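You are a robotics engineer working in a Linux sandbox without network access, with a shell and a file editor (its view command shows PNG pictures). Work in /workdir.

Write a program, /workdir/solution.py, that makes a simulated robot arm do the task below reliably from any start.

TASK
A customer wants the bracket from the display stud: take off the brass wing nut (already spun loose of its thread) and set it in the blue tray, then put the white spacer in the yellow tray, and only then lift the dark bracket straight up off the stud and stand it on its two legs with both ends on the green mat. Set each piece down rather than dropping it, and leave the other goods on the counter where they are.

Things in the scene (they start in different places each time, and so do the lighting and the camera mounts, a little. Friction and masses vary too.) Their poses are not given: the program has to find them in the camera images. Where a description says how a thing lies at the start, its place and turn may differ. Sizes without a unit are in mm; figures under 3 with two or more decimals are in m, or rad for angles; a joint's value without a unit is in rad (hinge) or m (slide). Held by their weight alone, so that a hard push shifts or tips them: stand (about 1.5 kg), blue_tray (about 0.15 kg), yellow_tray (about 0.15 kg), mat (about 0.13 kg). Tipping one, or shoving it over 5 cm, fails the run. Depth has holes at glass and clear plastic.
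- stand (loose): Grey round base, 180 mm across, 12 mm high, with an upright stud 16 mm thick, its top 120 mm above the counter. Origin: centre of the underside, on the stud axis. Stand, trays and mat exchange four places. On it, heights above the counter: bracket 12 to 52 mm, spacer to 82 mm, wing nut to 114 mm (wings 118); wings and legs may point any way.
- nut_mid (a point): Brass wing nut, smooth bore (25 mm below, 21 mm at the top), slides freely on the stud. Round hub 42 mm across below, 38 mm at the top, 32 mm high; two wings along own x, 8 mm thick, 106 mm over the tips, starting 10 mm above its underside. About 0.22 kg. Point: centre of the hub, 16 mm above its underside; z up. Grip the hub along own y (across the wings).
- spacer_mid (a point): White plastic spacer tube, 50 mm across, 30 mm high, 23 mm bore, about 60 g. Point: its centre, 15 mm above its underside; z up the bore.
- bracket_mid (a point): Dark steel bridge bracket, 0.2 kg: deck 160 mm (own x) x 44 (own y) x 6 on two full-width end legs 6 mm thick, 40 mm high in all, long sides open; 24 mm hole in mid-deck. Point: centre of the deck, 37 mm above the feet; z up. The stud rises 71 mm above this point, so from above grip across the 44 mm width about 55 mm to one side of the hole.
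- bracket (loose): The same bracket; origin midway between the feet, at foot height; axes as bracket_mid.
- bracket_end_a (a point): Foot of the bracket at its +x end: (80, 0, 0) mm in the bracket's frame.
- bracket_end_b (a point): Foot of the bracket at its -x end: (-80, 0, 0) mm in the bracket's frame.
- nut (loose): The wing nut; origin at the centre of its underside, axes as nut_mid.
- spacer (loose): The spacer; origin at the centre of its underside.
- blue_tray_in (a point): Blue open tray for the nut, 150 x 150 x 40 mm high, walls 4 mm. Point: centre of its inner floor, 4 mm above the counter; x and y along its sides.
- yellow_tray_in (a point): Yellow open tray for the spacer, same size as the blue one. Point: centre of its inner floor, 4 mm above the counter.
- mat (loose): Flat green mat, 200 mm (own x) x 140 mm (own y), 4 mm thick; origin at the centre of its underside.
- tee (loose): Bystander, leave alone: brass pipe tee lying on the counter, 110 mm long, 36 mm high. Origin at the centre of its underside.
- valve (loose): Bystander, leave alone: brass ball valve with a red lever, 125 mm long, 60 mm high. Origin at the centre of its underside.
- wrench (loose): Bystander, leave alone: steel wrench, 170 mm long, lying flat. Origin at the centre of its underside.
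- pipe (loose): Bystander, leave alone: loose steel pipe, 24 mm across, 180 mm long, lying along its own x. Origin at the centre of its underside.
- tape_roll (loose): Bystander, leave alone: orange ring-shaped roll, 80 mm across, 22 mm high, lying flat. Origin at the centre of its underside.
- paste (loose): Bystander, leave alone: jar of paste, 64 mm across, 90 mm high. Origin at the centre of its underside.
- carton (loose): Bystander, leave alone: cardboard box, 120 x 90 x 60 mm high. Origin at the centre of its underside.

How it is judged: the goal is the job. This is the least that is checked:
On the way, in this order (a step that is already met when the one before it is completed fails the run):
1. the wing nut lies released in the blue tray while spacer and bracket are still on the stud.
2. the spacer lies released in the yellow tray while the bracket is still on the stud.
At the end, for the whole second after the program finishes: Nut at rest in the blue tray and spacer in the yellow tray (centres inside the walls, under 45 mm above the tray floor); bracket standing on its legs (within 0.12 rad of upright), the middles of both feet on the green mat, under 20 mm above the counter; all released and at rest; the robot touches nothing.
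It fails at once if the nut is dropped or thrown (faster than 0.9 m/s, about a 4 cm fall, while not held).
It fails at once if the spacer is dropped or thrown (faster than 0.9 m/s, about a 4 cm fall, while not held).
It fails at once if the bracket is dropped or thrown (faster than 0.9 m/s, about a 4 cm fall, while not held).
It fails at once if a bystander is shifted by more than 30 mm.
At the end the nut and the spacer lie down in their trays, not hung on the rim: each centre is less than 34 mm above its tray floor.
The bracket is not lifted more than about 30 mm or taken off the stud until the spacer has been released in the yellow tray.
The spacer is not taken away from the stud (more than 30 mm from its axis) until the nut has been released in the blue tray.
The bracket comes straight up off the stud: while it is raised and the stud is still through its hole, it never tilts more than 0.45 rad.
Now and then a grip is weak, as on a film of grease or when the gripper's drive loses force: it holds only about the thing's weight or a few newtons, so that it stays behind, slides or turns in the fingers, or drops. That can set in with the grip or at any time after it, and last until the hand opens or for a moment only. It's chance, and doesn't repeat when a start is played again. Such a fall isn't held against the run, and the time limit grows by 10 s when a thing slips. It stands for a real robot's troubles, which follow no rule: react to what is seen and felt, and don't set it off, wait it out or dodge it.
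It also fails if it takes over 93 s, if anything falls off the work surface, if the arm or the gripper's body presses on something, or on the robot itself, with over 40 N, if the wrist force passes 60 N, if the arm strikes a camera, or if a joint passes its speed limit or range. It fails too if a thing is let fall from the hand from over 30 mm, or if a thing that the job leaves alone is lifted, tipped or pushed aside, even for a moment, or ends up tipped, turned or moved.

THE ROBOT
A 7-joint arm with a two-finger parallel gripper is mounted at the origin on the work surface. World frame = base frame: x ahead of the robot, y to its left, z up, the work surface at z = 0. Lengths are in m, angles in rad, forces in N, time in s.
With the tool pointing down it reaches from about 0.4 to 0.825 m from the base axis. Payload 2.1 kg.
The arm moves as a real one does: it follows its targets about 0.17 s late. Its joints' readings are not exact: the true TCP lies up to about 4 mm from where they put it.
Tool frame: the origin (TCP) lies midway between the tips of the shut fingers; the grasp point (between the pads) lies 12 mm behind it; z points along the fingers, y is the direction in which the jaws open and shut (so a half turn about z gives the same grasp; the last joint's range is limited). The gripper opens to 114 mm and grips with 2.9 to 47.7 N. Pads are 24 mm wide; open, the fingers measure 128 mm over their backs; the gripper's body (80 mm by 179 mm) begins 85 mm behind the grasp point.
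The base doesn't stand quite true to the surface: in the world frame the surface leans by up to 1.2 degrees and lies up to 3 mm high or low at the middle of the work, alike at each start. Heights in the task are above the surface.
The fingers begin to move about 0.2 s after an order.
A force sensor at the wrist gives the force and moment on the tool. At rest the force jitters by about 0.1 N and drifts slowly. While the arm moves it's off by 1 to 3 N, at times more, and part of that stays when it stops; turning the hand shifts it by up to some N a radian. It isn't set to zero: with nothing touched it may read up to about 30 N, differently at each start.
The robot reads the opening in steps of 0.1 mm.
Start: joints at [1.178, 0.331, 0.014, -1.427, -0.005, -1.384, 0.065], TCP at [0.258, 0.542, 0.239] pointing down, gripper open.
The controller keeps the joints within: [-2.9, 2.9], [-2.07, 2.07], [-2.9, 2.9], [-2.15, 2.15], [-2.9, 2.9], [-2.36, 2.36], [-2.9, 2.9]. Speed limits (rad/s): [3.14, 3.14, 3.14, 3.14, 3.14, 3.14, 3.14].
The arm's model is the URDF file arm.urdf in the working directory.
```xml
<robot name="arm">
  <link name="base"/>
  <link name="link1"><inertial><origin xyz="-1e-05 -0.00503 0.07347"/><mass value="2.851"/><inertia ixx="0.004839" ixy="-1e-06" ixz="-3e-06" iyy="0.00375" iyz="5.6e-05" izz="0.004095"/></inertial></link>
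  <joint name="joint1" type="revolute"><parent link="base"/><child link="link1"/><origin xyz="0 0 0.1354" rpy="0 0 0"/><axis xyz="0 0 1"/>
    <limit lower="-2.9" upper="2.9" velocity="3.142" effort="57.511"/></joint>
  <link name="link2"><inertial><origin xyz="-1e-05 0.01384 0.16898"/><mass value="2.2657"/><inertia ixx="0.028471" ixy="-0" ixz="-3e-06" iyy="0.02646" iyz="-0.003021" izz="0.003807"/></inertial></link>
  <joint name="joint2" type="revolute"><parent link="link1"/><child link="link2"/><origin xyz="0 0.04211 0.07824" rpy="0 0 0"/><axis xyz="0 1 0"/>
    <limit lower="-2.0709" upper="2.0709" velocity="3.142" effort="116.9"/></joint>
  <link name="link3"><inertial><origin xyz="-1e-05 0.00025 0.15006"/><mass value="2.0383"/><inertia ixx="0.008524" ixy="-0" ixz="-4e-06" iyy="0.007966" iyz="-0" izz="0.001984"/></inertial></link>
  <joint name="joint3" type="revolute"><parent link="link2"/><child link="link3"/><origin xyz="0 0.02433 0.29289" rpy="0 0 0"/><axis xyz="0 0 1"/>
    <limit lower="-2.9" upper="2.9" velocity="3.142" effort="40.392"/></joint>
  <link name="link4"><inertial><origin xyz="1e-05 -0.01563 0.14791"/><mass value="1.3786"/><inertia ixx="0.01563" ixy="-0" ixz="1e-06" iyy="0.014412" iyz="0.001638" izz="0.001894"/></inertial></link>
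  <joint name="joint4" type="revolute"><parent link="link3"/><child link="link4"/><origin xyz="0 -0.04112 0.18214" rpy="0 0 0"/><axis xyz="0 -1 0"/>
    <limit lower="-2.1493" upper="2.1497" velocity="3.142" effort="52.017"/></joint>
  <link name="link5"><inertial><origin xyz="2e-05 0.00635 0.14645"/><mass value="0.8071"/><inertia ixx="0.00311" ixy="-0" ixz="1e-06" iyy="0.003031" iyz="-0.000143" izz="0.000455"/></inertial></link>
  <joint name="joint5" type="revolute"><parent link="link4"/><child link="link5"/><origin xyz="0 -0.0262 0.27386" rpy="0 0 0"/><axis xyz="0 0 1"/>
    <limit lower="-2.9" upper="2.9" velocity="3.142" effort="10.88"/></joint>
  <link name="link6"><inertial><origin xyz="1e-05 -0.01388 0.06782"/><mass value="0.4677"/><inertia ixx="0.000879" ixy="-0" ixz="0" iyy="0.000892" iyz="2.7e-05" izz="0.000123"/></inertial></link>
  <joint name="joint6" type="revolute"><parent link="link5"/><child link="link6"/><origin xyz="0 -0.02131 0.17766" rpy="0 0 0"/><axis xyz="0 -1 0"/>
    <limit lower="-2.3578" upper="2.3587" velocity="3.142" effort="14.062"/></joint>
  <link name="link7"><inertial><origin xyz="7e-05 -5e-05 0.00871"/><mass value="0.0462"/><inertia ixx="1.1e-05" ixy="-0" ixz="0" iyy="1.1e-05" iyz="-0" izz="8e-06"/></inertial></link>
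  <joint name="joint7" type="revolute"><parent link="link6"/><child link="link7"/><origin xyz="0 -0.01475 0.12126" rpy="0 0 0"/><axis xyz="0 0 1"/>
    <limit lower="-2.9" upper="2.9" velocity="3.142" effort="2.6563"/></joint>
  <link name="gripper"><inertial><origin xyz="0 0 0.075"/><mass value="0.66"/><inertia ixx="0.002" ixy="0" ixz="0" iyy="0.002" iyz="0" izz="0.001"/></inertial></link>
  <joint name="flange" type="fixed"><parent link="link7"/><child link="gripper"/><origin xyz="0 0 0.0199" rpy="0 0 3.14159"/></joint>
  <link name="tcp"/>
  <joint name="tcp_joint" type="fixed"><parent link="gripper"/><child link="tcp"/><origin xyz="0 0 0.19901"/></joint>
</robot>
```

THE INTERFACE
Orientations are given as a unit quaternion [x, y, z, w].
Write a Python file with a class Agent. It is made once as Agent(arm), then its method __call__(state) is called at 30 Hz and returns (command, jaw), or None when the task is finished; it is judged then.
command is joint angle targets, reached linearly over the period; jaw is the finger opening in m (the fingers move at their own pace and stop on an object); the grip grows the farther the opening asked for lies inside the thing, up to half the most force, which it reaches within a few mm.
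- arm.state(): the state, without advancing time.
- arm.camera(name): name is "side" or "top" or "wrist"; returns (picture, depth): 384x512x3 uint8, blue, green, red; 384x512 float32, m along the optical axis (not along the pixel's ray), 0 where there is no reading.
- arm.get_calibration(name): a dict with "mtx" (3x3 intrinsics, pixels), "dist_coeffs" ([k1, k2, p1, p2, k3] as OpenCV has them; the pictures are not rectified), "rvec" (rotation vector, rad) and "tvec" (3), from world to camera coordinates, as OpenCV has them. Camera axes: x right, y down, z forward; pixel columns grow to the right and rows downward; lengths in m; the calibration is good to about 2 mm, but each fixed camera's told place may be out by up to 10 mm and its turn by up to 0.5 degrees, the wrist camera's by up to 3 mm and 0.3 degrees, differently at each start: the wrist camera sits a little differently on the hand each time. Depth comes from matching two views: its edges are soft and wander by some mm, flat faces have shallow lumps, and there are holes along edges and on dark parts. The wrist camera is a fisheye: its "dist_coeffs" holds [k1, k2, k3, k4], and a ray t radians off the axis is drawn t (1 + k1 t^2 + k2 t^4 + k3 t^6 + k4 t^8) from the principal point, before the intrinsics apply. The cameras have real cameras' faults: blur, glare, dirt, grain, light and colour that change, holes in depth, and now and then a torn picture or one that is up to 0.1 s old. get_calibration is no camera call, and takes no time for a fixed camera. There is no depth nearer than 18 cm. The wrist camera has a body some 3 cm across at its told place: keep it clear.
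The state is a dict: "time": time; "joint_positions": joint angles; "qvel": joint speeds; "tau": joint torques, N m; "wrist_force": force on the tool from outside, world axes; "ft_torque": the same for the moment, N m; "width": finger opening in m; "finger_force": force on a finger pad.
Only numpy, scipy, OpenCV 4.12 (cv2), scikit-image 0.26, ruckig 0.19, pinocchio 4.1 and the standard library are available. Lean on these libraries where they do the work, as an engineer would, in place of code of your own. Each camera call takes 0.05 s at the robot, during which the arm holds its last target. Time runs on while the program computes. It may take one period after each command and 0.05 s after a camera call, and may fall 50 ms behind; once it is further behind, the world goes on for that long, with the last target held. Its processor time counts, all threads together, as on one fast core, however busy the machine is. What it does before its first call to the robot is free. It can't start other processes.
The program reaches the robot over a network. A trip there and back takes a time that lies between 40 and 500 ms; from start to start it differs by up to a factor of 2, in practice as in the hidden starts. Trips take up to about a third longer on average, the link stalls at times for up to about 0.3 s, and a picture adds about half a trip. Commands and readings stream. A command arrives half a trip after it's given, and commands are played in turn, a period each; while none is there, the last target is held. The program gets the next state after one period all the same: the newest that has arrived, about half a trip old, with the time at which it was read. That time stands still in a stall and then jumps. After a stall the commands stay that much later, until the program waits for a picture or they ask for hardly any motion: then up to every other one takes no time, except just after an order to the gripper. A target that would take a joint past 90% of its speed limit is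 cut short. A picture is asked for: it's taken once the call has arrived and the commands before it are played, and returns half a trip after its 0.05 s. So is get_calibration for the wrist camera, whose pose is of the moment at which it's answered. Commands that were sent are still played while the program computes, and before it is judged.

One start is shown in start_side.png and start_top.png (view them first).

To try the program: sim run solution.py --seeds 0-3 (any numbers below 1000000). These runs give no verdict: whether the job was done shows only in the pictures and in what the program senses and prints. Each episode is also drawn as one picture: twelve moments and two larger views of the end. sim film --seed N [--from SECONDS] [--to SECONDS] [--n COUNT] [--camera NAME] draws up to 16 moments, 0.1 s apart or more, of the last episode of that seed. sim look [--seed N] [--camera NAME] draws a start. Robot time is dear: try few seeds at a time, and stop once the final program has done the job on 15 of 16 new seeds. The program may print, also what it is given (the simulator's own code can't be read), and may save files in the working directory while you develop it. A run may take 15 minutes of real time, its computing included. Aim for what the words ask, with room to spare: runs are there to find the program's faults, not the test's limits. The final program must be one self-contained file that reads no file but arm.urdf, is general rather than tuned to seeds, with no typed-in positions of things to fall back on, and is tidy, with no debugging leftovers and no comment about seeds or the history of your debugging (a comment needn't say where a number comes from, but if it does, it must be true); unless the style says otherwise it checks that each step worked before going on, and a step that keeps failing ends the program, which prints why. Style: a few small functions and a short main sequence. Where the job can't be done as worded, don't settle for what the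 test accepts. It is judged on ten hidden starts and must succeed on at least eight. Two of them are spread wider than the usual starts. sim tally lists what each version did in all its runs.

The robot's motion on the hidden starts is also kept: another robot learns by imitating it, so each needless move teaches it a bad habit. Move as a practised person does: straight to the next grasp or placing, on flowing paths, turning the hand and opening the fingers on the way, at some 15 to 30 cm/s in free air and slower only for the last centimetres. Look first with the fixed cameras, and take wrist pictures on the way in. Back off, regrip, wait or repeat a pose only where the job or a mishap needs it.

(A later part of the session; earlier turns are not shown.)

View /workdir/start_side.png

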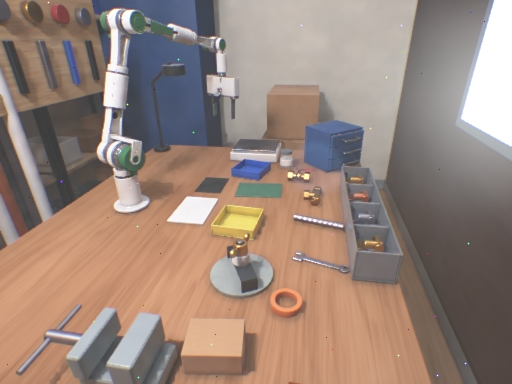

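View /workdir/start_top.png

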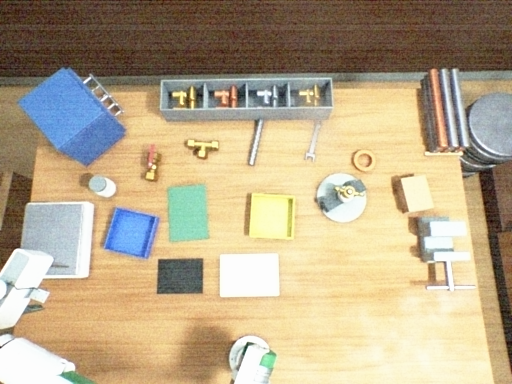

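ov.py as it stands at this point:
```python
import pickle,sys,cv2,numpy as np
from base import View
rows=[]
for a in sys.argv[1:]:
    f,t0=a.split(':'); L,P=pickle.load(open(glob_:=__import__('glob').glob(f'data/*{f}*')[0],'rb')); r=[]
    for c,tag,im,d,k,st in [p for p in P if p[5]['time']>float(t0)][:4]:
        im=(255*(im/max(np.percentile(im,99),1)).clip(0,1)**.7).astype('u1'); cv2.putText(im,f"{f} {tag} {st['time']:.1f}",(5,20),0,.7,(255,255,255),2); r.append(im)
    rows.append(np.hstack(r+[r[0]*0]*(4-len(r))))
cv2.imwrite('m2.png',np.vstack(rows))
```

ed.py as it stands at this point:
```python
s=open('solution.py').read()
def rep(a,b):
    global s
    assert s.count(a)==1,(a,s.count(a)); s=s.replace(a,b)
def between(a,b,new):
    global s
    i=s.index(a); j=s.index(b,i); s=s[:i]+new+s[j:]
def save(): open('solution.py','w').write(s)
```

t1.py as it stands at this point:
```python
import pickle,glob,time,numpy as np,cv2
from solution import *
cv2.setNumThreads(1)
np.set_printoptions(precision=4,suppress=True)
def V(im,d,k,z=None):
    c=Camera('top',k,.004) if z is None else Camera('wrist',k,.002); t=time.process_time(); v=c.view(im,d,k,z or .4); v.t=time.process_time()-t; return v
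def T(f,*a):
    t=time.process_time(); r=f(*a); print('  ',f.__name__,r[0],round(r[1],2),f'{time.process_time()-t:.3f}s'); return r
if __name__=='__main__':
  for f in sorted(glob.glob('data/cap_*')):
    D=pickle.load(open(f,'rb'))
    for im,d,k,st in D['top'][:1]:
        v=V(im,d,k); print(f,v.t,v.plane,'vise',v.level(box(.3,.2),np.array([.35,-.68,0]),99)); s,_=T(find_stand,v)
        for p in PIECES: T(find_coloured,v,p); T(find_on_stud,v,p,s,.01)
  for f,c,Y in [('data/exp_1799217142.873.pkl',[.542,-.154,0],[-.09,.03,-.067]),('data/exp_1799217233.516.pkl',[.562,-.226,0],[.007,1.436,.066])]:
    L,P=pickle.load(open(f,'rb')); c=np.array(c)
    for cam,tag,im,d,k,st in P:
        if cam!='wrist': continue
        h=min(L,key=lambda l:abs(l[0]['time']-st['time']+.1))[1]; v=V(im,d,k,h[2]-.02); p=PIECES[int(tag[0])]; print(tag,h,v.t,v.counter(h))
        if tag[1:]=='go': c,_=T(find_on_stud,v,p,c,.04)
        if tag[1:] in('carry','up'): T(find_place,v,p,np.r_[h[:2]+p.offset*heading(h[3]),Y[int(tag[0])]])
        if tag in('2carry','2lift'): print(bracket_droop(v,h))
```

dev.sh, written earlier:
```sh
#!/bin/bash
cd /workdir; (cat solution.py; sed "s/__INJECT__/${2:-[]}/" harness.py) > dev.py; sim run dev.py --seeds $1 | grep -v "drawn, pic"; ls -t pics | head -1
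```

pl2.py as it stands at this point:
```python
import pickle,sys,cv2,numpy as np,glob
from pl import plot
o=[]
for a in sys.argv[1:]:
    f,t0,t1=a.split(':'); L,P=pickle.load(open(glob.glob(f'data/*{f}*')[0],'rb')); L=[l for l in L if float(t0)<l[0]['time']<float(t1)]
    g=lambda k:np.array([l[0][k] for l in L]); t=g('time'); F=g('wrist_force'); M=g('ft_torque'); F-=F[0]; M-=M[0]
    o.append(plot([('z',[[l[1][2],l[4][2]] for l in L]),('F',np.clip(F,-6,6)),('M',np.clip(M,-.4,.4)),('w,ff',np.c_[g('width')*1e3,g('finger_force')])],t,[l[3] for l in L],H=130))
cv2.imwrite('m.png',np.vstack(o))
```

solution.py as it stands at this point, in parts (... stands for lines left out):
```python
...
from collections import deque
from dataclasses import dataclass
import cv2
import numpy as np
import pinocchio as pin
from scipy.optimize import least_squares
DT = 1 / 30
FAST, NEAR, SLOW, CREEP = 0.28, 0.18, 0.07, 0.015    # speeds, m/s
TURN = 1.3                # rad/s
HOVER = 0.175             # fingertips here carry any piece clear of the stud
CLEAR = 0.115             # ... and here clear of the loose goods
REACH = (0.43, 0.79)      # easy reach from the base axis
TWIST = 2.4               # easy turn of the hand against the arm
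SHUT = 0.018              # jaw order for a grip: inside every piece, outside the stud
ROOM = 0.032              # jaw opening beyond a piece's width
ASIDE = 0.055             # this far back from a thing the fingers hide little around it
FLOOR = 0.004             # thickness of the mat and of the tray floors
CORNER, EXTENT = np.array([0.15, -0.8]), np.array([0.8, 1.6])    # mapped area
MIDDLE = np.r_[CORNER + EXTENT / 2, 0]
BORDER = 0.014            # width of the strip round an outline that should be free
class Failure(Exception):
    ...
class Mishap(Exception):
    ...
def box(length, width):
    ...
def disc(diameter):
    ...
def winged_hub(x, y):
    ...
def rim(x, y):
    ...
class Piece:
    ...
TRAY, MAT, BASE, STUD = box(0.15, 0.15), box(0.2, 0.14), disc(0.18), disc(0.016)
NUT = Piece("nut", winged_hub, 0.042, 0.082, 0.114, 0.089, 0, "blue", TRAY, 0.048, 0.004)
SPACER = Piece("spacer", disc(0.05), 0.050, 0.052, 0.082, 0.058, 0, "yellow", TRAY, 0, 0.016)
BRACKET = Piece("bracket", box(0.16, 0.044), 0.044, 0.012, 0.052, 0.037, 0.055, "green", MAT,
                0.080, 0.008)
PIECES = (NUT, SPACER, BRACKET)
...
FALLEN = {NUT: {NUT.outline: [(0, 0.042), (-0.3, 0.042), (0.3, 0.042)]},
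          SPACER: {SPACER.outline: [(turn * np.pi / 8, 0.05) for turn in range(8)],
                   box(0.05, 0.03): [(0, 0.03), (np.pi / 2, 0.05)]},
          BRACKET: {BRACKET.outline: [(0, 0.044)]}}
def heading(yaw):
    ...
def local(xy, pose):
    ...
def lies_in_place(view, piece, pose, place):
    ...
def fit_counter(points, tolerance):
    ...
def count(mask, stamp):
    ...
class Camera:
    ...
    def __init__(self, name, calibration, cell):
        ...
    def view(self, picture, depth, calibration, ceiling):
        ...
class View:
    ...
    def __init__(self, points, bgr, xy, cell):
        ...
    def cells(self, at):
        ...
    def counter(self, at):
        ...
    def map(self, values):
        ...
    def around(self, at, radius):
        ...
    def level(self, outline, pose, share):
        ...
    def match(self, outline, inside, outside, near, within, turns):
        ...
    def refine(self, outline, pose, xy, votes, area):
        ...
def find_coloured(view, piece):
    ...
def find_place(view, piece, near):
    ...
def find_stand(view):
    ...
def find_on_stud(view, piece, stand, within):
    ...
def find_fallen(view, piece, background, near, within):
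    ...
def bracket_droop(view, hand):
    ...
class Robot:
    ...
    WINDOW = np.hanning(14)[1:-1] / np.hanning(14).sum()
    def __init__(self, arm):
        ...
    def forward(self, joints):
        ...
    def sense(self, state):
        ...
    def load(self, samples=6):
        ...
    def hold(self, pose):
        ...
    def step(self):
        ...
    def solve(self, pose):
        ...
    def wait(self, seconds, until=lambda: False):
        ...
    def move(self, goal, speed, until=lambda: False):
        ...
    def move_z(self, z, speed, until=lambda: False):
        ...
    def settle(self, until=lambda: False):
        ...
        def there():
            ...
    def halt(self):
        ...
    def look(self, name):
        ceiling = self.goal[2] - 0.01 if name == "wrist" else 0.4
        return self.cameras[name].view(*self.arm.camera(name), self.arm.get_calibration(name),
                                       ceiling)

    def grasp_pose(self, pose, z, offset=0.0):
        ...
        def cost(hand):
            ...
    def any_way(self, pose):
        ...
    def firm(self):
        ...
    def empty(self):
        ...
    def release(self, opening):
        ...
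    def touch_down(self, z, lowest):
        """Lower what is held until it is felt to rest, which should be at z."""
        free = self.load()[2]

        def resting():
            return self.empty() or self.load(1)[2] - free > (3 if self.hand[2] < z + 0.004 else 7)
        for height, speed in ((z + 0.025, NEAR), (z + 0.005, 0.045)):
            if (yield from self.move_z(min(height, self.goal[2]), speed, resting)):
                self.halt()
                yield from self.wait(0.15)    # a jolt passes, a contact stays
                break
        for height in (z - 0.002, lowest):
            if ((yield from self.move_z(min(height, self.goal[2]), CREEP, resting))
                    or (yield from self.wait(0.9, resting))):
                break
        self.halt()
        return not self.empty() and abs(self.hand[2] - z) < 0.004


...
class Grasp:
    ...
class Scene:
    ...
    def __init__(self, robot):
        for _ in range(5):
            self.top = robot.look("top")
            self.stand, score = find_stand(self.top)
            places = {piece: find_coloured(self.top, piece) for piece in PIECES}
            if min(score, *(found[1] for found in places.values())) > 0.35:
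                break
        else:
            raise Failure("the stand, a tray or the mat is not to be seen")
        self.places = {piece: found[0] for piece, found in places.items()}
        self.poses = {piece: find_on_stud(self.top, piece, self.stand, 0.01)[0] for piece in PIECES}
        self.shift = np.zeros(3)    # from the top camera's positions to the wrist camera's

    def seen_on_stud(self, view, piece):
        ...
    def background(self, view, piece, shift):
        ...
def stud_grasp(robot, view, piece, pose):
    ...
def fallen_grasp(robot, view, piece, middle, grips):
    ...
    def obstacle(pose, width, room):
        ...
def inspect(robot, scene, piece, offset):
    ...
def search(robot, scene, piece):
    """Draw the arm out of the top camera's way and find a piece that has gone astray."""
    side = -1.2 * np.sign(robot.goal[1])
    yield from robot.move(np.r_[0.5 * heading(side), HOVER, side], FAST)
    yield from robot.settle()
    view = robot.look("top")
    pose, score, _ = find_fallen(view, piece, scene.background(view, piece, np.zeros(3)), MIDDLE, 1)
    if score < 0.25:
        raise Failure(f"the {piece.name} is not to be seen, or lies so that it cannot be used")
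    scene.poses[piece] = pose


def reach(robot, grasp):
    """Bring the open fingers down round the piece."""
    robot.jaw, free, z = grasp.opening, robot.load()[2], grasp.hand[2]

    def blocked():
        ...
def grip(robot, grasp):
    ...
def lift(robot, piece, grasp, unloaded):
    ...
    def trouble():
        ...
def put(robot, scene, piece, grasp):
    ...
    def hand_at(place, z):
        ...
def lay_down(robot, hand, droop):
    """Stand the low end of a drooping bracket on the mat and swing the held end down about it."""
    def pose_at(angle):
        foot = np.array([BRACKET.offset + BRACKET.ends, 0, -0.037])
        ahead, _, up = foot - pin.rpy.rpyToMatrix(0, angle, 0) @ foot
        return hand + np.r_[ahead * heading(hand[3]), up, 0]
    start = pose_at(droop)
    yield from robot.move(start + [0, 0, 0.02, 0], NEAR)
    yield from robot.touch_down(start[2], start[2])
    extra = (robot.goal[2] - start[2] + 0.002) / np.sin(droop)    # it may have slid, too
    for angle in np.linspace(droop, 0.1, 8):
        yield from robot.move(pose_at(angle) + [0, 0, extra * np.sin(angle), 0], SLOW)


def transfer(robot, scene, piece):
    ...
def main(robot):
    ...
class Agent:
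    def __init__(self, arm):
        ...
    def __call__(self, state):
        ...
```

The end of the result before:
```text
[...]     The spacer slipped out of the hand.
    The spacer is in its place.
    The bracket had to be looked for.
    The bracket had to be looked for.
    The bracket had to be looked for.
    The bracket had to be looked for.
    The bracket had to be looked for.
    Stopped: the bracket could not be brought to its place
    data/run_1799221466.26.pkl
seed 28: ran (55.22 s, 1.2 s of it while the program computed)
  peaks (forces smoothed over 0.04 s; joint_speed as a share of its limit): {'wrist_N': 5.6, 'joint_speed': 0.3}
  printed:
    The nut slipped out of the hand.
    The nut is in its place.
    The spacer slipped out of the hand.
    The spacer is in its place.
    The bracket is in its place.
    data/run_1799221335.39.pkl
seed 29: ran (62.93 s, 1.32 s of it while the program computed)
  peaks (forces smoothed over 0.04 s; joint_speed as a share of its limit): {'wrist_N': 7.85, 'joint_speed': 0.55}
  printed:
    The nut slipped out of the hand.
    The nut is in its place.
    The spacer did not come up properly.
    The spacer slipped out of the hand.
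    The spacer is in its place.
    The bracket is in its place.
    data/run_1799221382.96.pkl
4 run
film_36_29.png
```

```bash
cd /workdir; python3 - <<'E'
import pickle,glob
for f in ['1436','1466','1382']:
    L,P=pickle.load(open(glob.glob(f'data/run_179922{f}*')[0],'rb')); print([(l[3],round(l[0]['time'],1)) for l,m in zip(L[1:],L) if l[3]!=m[3] and l[3][2:] in('put','grip','lay_down','search')])
E
python3 ov.py 1436.50:38 1466.26:38 1436.50:50 1466.26:50; python3 pl2.py 1436.50:36:50 1466.26:36:50 1382.96:15:30
```

View /workdir/m2.png

View /workdir/m.png

```text
[('n:grip', 4.6), ('n:put', 5.8), ('n:grip', 11.3), ('n:put', 13.0), ('s:grip', 22.3), ('s:put', 23.8), ('s:grip', 29.0), ('s:put', 30.7), ('b:grip', 39.4), ('b:put', 41.2), ('b:lay_down', 43.2), ('b:lay_down', 44.9), ('b:search', 53.9), ('b:search', 60.1), ('b:search', 66.4), ('b:search', 72.8), ('b:search', 79.0)]
[('n:grip', 3.2), ('n:put', 4.4), ('n:grip', 8.9), ('n:put', 10.8), ('s:grip', 23.4), ('s:put', 24.8), ('s:grip', 29.8), ('s:put', 31.4), ('b:grip', 41.8), ('b:put', 43.7), ('b:lay_down', 45.3), ('b:lay_down', 47.0), ('b:search', 54.6), ('b:search', 59.9), ('b:search', 66.0), ('b:search', 72.0), ('b:search', 78.3)]
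[('n:grip', 3.2), ('n:put', 4.4), ('n:grip', 9.1), ('n:put', 11.0), ('s:grip', 21.5), ('s:grip', 27.9), ('s:put', 29.3), ('s:grip', 34.2), ('s:put', 36.0), ('b:grip', 48.4), ('b:put', 50.2), ('b:lay_down', 52.7), ('b:lay_down', 54.7)]
```

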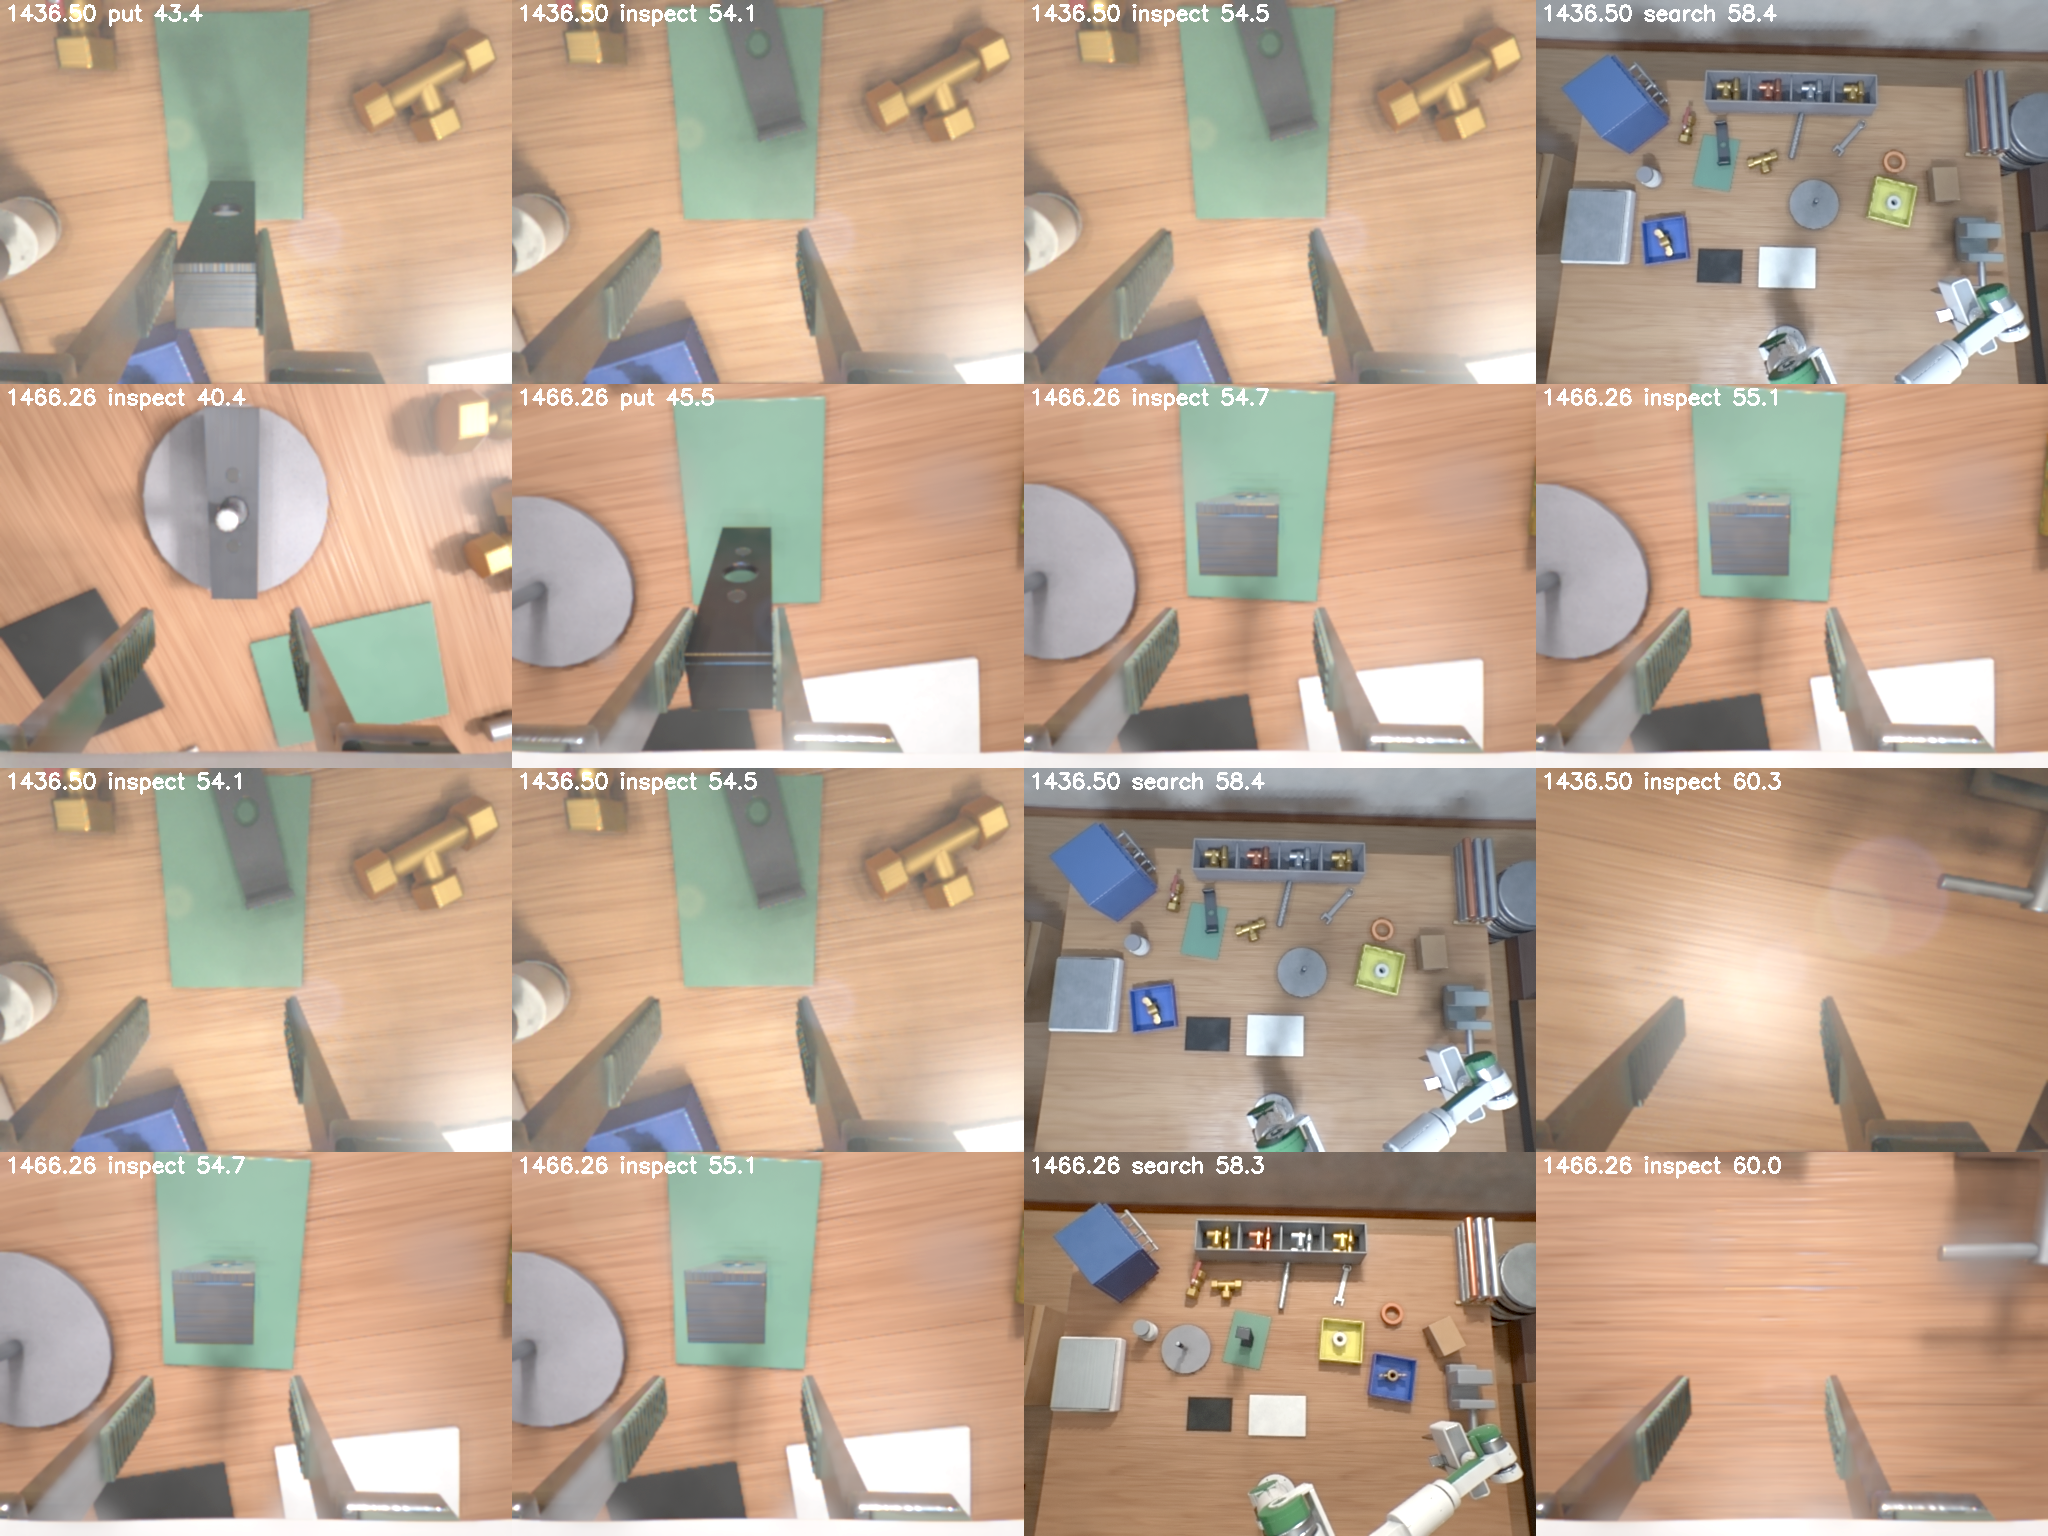

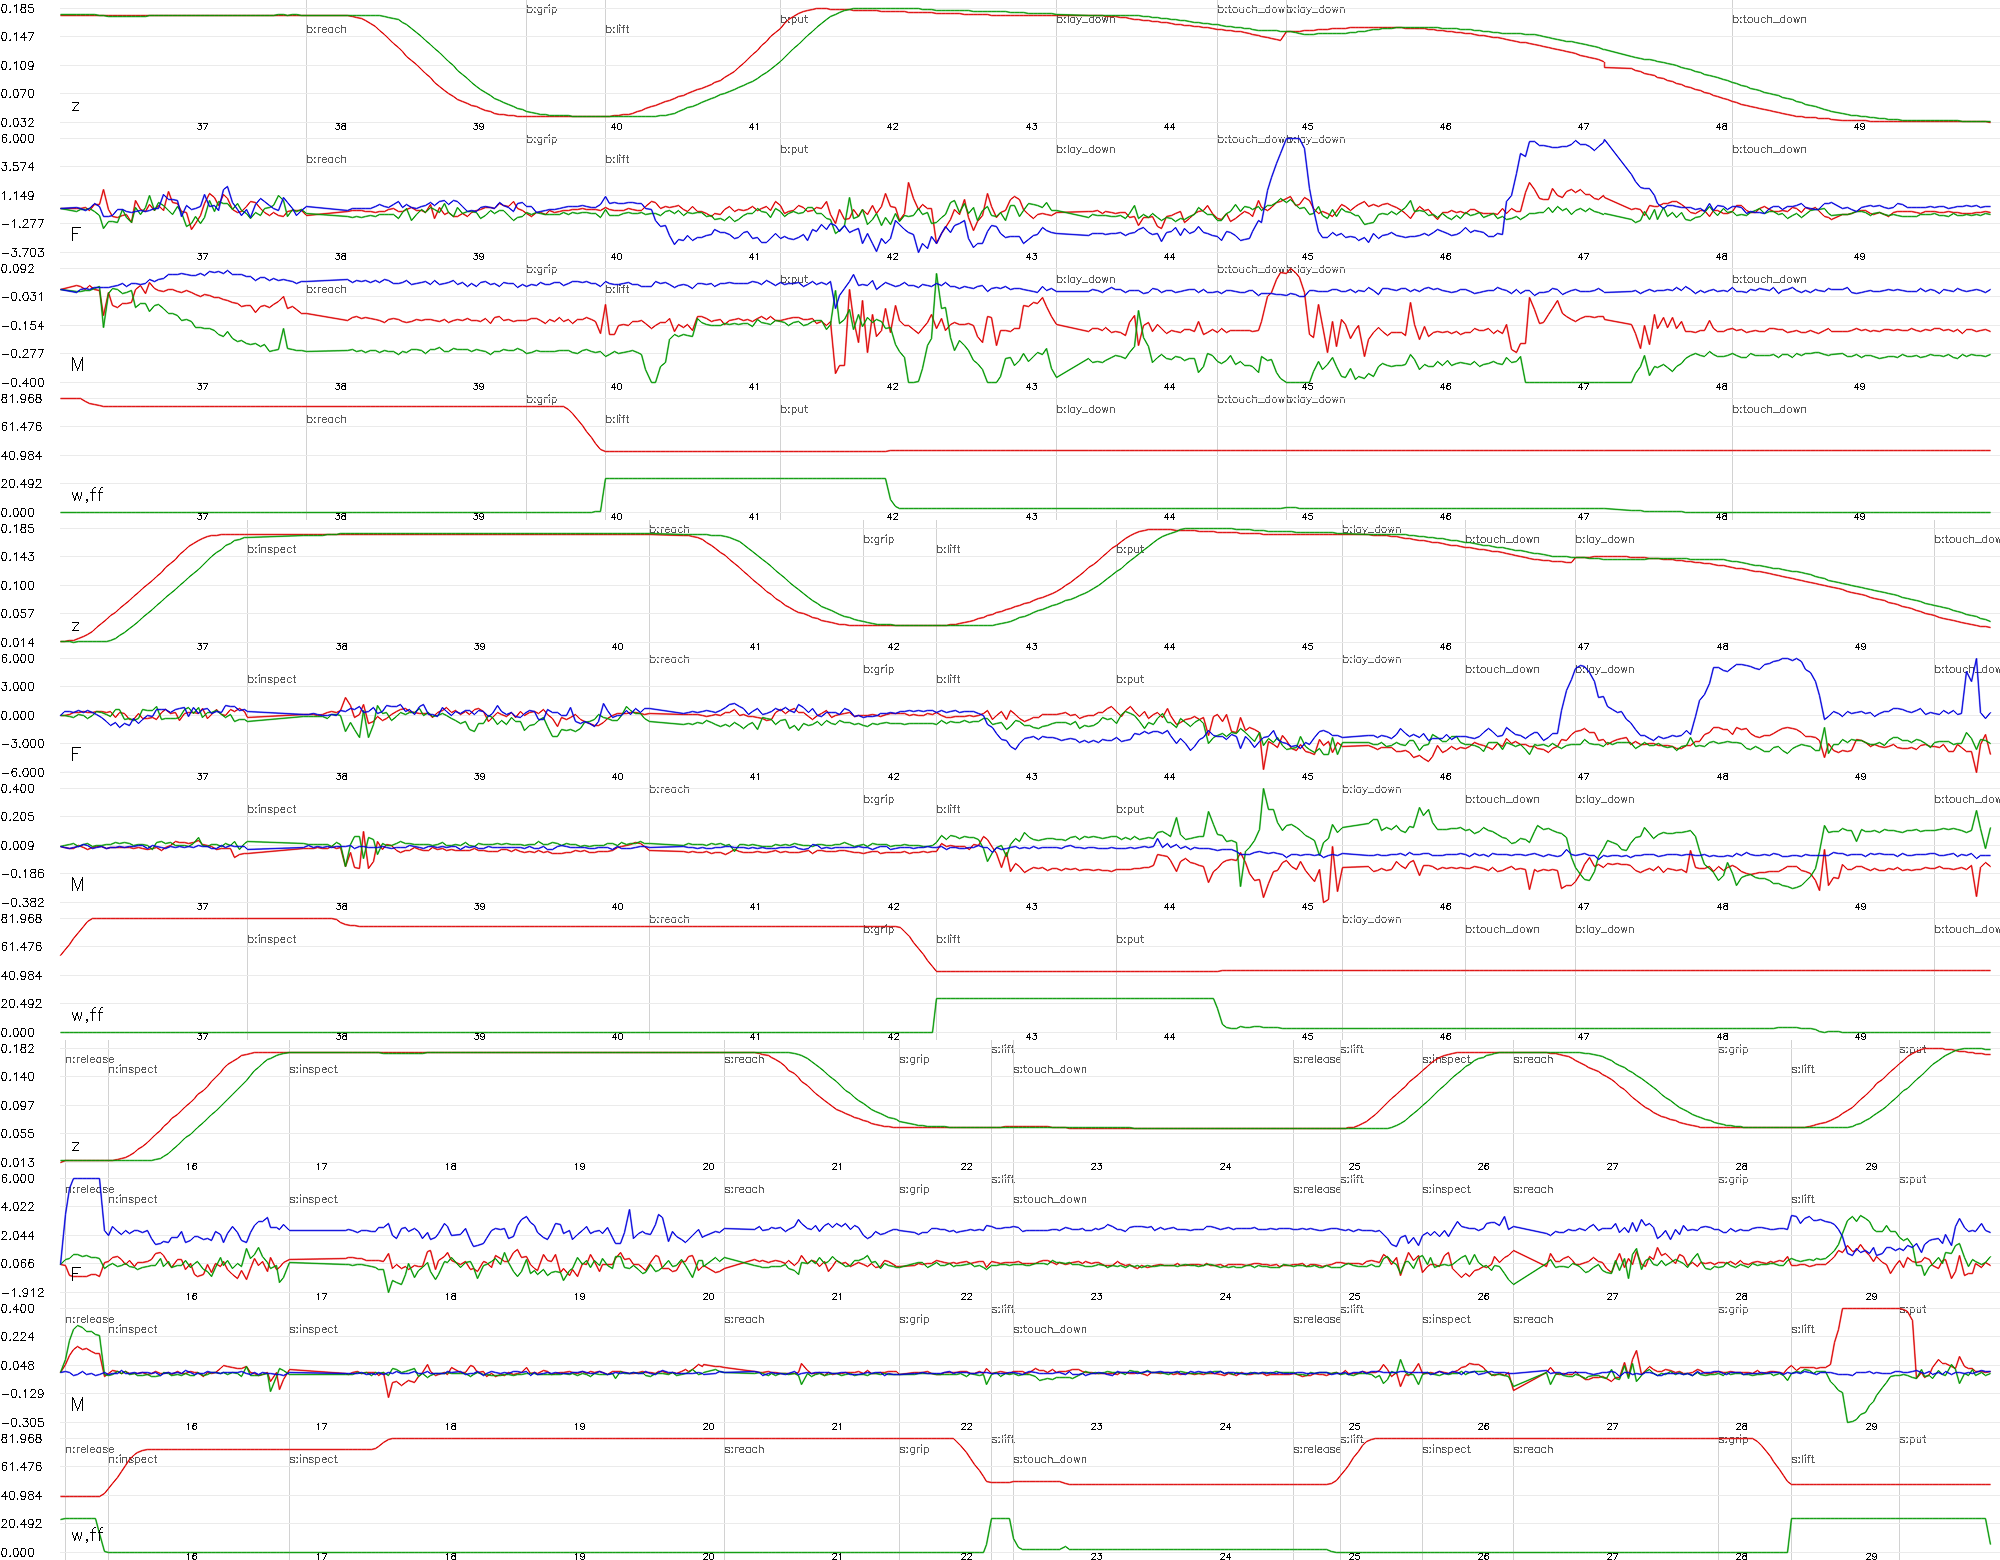

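```bash
cd /workdir; python3 - <<'E'
from ed import *
rep('''    extra = (robot.goal[2] - start[2] + 0.002) / np.sin(droop)    # it may have slid, too
''','''    extra = (robot.goal[2] - start[2] - 0.0015) / np.sin(droop)    # keeps the foot pressed on
''')
rep('''    for angle in np.linspace(droop, 0.1, 8):
        yield from robot.move(pose_at(angle) + [0, 0, extra * np.sin(angle), 0], SLOW)
''','''    for angle in np.linspace(droop, 0.1, 12):
        pose = pose_at(angle) + [0, 0, extra * np.sin(angle), 0]
        if (yield from robot.move(pose, SLOW, lambda: robot.load(1)[2] - free > 25)):
            robot.hold(robot.hand[:3].tolist() + [robot.order[3]])
            raise Failure("the bracket hangs in the fingers and will not turn back")
'''.replace("            robot.hold(robot.hand[:3].tolist() + [robot.order[3]])\n",""))
rep("    start = pose_at(droop)\n","    start, free = pose_at(droop), robot.load()[2]\n")
rep('''        ceiling = self.goal[2] - 0.01 if name == "wrist" else 0.4
        return self.cameras[name].view(*self.arm.camera(name), self.arm.get_calibration(name),
                                       ceiling)''','''        """A view of what lies below the fingertips."""
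        picture, depth = self.arm.camera(name)
        calibration = self.arm.get_calibration(name)
        return self.cameras[name].view(picture, depth, calibration, self.goal[2] - 0.01)''')
between("    side = -1.2 *","def reach",'''    side = -1.2 * np.sign(robot.goal[1])
    if piece not in scene.searched:
        scene.searched.add(piece)
        yield from robot.move(np.r_[0.5 * heading(side), HOVER, side], FAST)
        yield from robot.settle()
        view = robot.look("top")
        background = scene.background(view, piece, np.zeros(3))
        background[np.linalg.norm(view.xy - robot.goal[:2], axis=2) < 0.15] = 1
        scene.poses[piece], score, _ = find_fallen(view, piece, background, MIDDLE, 1)
        if score > 0.25:
            return
    raise Failure(f"the {piece.name} is not to be seen, or lies so that it cannot be used")


''')
rep("to the wrist camera's\n","to the wrist camera's\n        self.searched = set()\n")
rep('''        for height in (z - 0.002, lowest):
            if ((yield from self.move_z(min(height, self.goal[2]), CREEP, resting))
                    or (yield from self.wait(0.9, resting))):
                break
''','''        for height in (z - 0.002, lowest):
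            if height < self.goal[2] and ((yield from self.move_z(height, CREEP, resting))
                                          or (yield from self.wait(0.8, resting))):
                break
''')
save()
E
cat > t9.py <<'E'
from t1 import *
import solution as S
for f,pi in [('1436.50',2),('1466.26',2),('0112.91',2)]:
    L,P=pickle.load(open(glob.glob(f'data/*{f}*')[0],'rb')); c=Camera('top',P[0][4],.004)
    class R:
        def look(s,n): return c.view(*P[0][2:5],.224)
    sc=Scene(R()); print(find_stand(sc.top)[1])
    p=[p for p in P if p[1]=='search'][0]; v=c.view(*p[2:5],.165); g=min(L,key=lambda l:abs(l[0]['time']-p[5]['time']))[1]
    for k in PIECES: sc.poses[k]=sc.places[k].copy()
    for k in PIECES:
        b=sc.background(v,k,np.zeros(3)); b[np.linalg.norm(v.xy-g[:2],axis=2)<.15]=1; x,s,_=find_fallen(v,k,b,MIDDLE,1); print(f,k.name,x,round(s,2),sc.places[k])
E
python3 t9.py
./dev.sh 30-31 "[('b:put',0.3,0.2,0.0002)]"; ./dev.sh 32-33 "[('b:put',0.3,0.7,0.0002)]"
```

```text
0.5708733
1436.50 nut [0.3458 0.4392 0.4946] 0.73 [0.3485 0.4361 0.1608]
1436.50 spacer [ 0.4945 -0.3749 -0.2   ] 0.71 [ 0.4956 -0.3693  1.3178]
1436.50 bracket [ 0.152  -0.79    1.0472] 0.0 [0.6362 0.2731 2.9799]
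0.58044934
1466.26 nut [ 0.4259 -0.4116  1.6127] 0.87 [ 0.4197 -0.4144  1.3888]
1466.26 spacer [ 0.5532 -0.2247 -0.2   ] 0.77 [ 0.5461 -0.2306 -0.079 ]
1466.26 bracket [ 0.1932 -0.6098  0.0533] 0.02 [0.5456 0.1057 2.9688]
0.61166596
0112.91 nut [0.56   0.053  2.0202] 0.6 [0.5558 0.0577 1.4212]
0112.91 spacer [ 0.5309 -0.1335  0.2   ] 0.82 [ 0.5246 -0.1382  0.1031]
0112.91 bracket [ 0.2096 -0.6935  1.8732] 0.02 [ 0.462  -0.4317  2.9238]
seed 30: ran (37.35 s, 0.49 s of it while the program computed)
  peaks (forces smoothed over 0.04 s; joint_speed as a share of its limit): {'wrist_N': 10.05, 'joint_speed': 0.65}
  printed:
    The nut is in its place.
    The spacer is in its place.
    The bracket is in its place.
    data/run_1799221713.68.pkl
seed 31: ran (40.48 s, 0.42 s of it while the program computed)
  peaks (forces smoothed over 0.04 s; joint_speed as a share of its limit): {'wrist_N': 8.02, 'joint_speed': 0.61}
  printed:
    The nut slipped out of the hand.
    The nut is in its place.
    The spacer is in its place.
    The bracket is in its place.
    data/run_1799221793.37.pkl
2 run
film_38_31.png
seed 32: ran (41.96 s, 0.57 s of it while the program computed)
  peaks (forces smoothed over 0.04 s; joint_speed as a share of its limit): {'wrist_N': 8.77, 'joint_speed': 0.38}
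  printed:
    The nut is in its place.
    The spacer is in its place.
    Stopped: the bracket is not to be seen, or lies so that it cannot be used
    data/run_1799222022.94.pkl
seed 33: ran (43.38 s, 0.54 s of it while the program computed)
  peaks (forces smoothed over 0.04 s; joint_speed as a share of its limit): {'wrist_N': 11.5, 'joint_speed': 0.38}
  printed:
    The nut is in its place.
    The spacer is in its place.
    Stopped: the bracket is not to be seen, or lies so that it cannot be used
    data/run_1799222037.37.pkl
2 run
film_40_33.png
```

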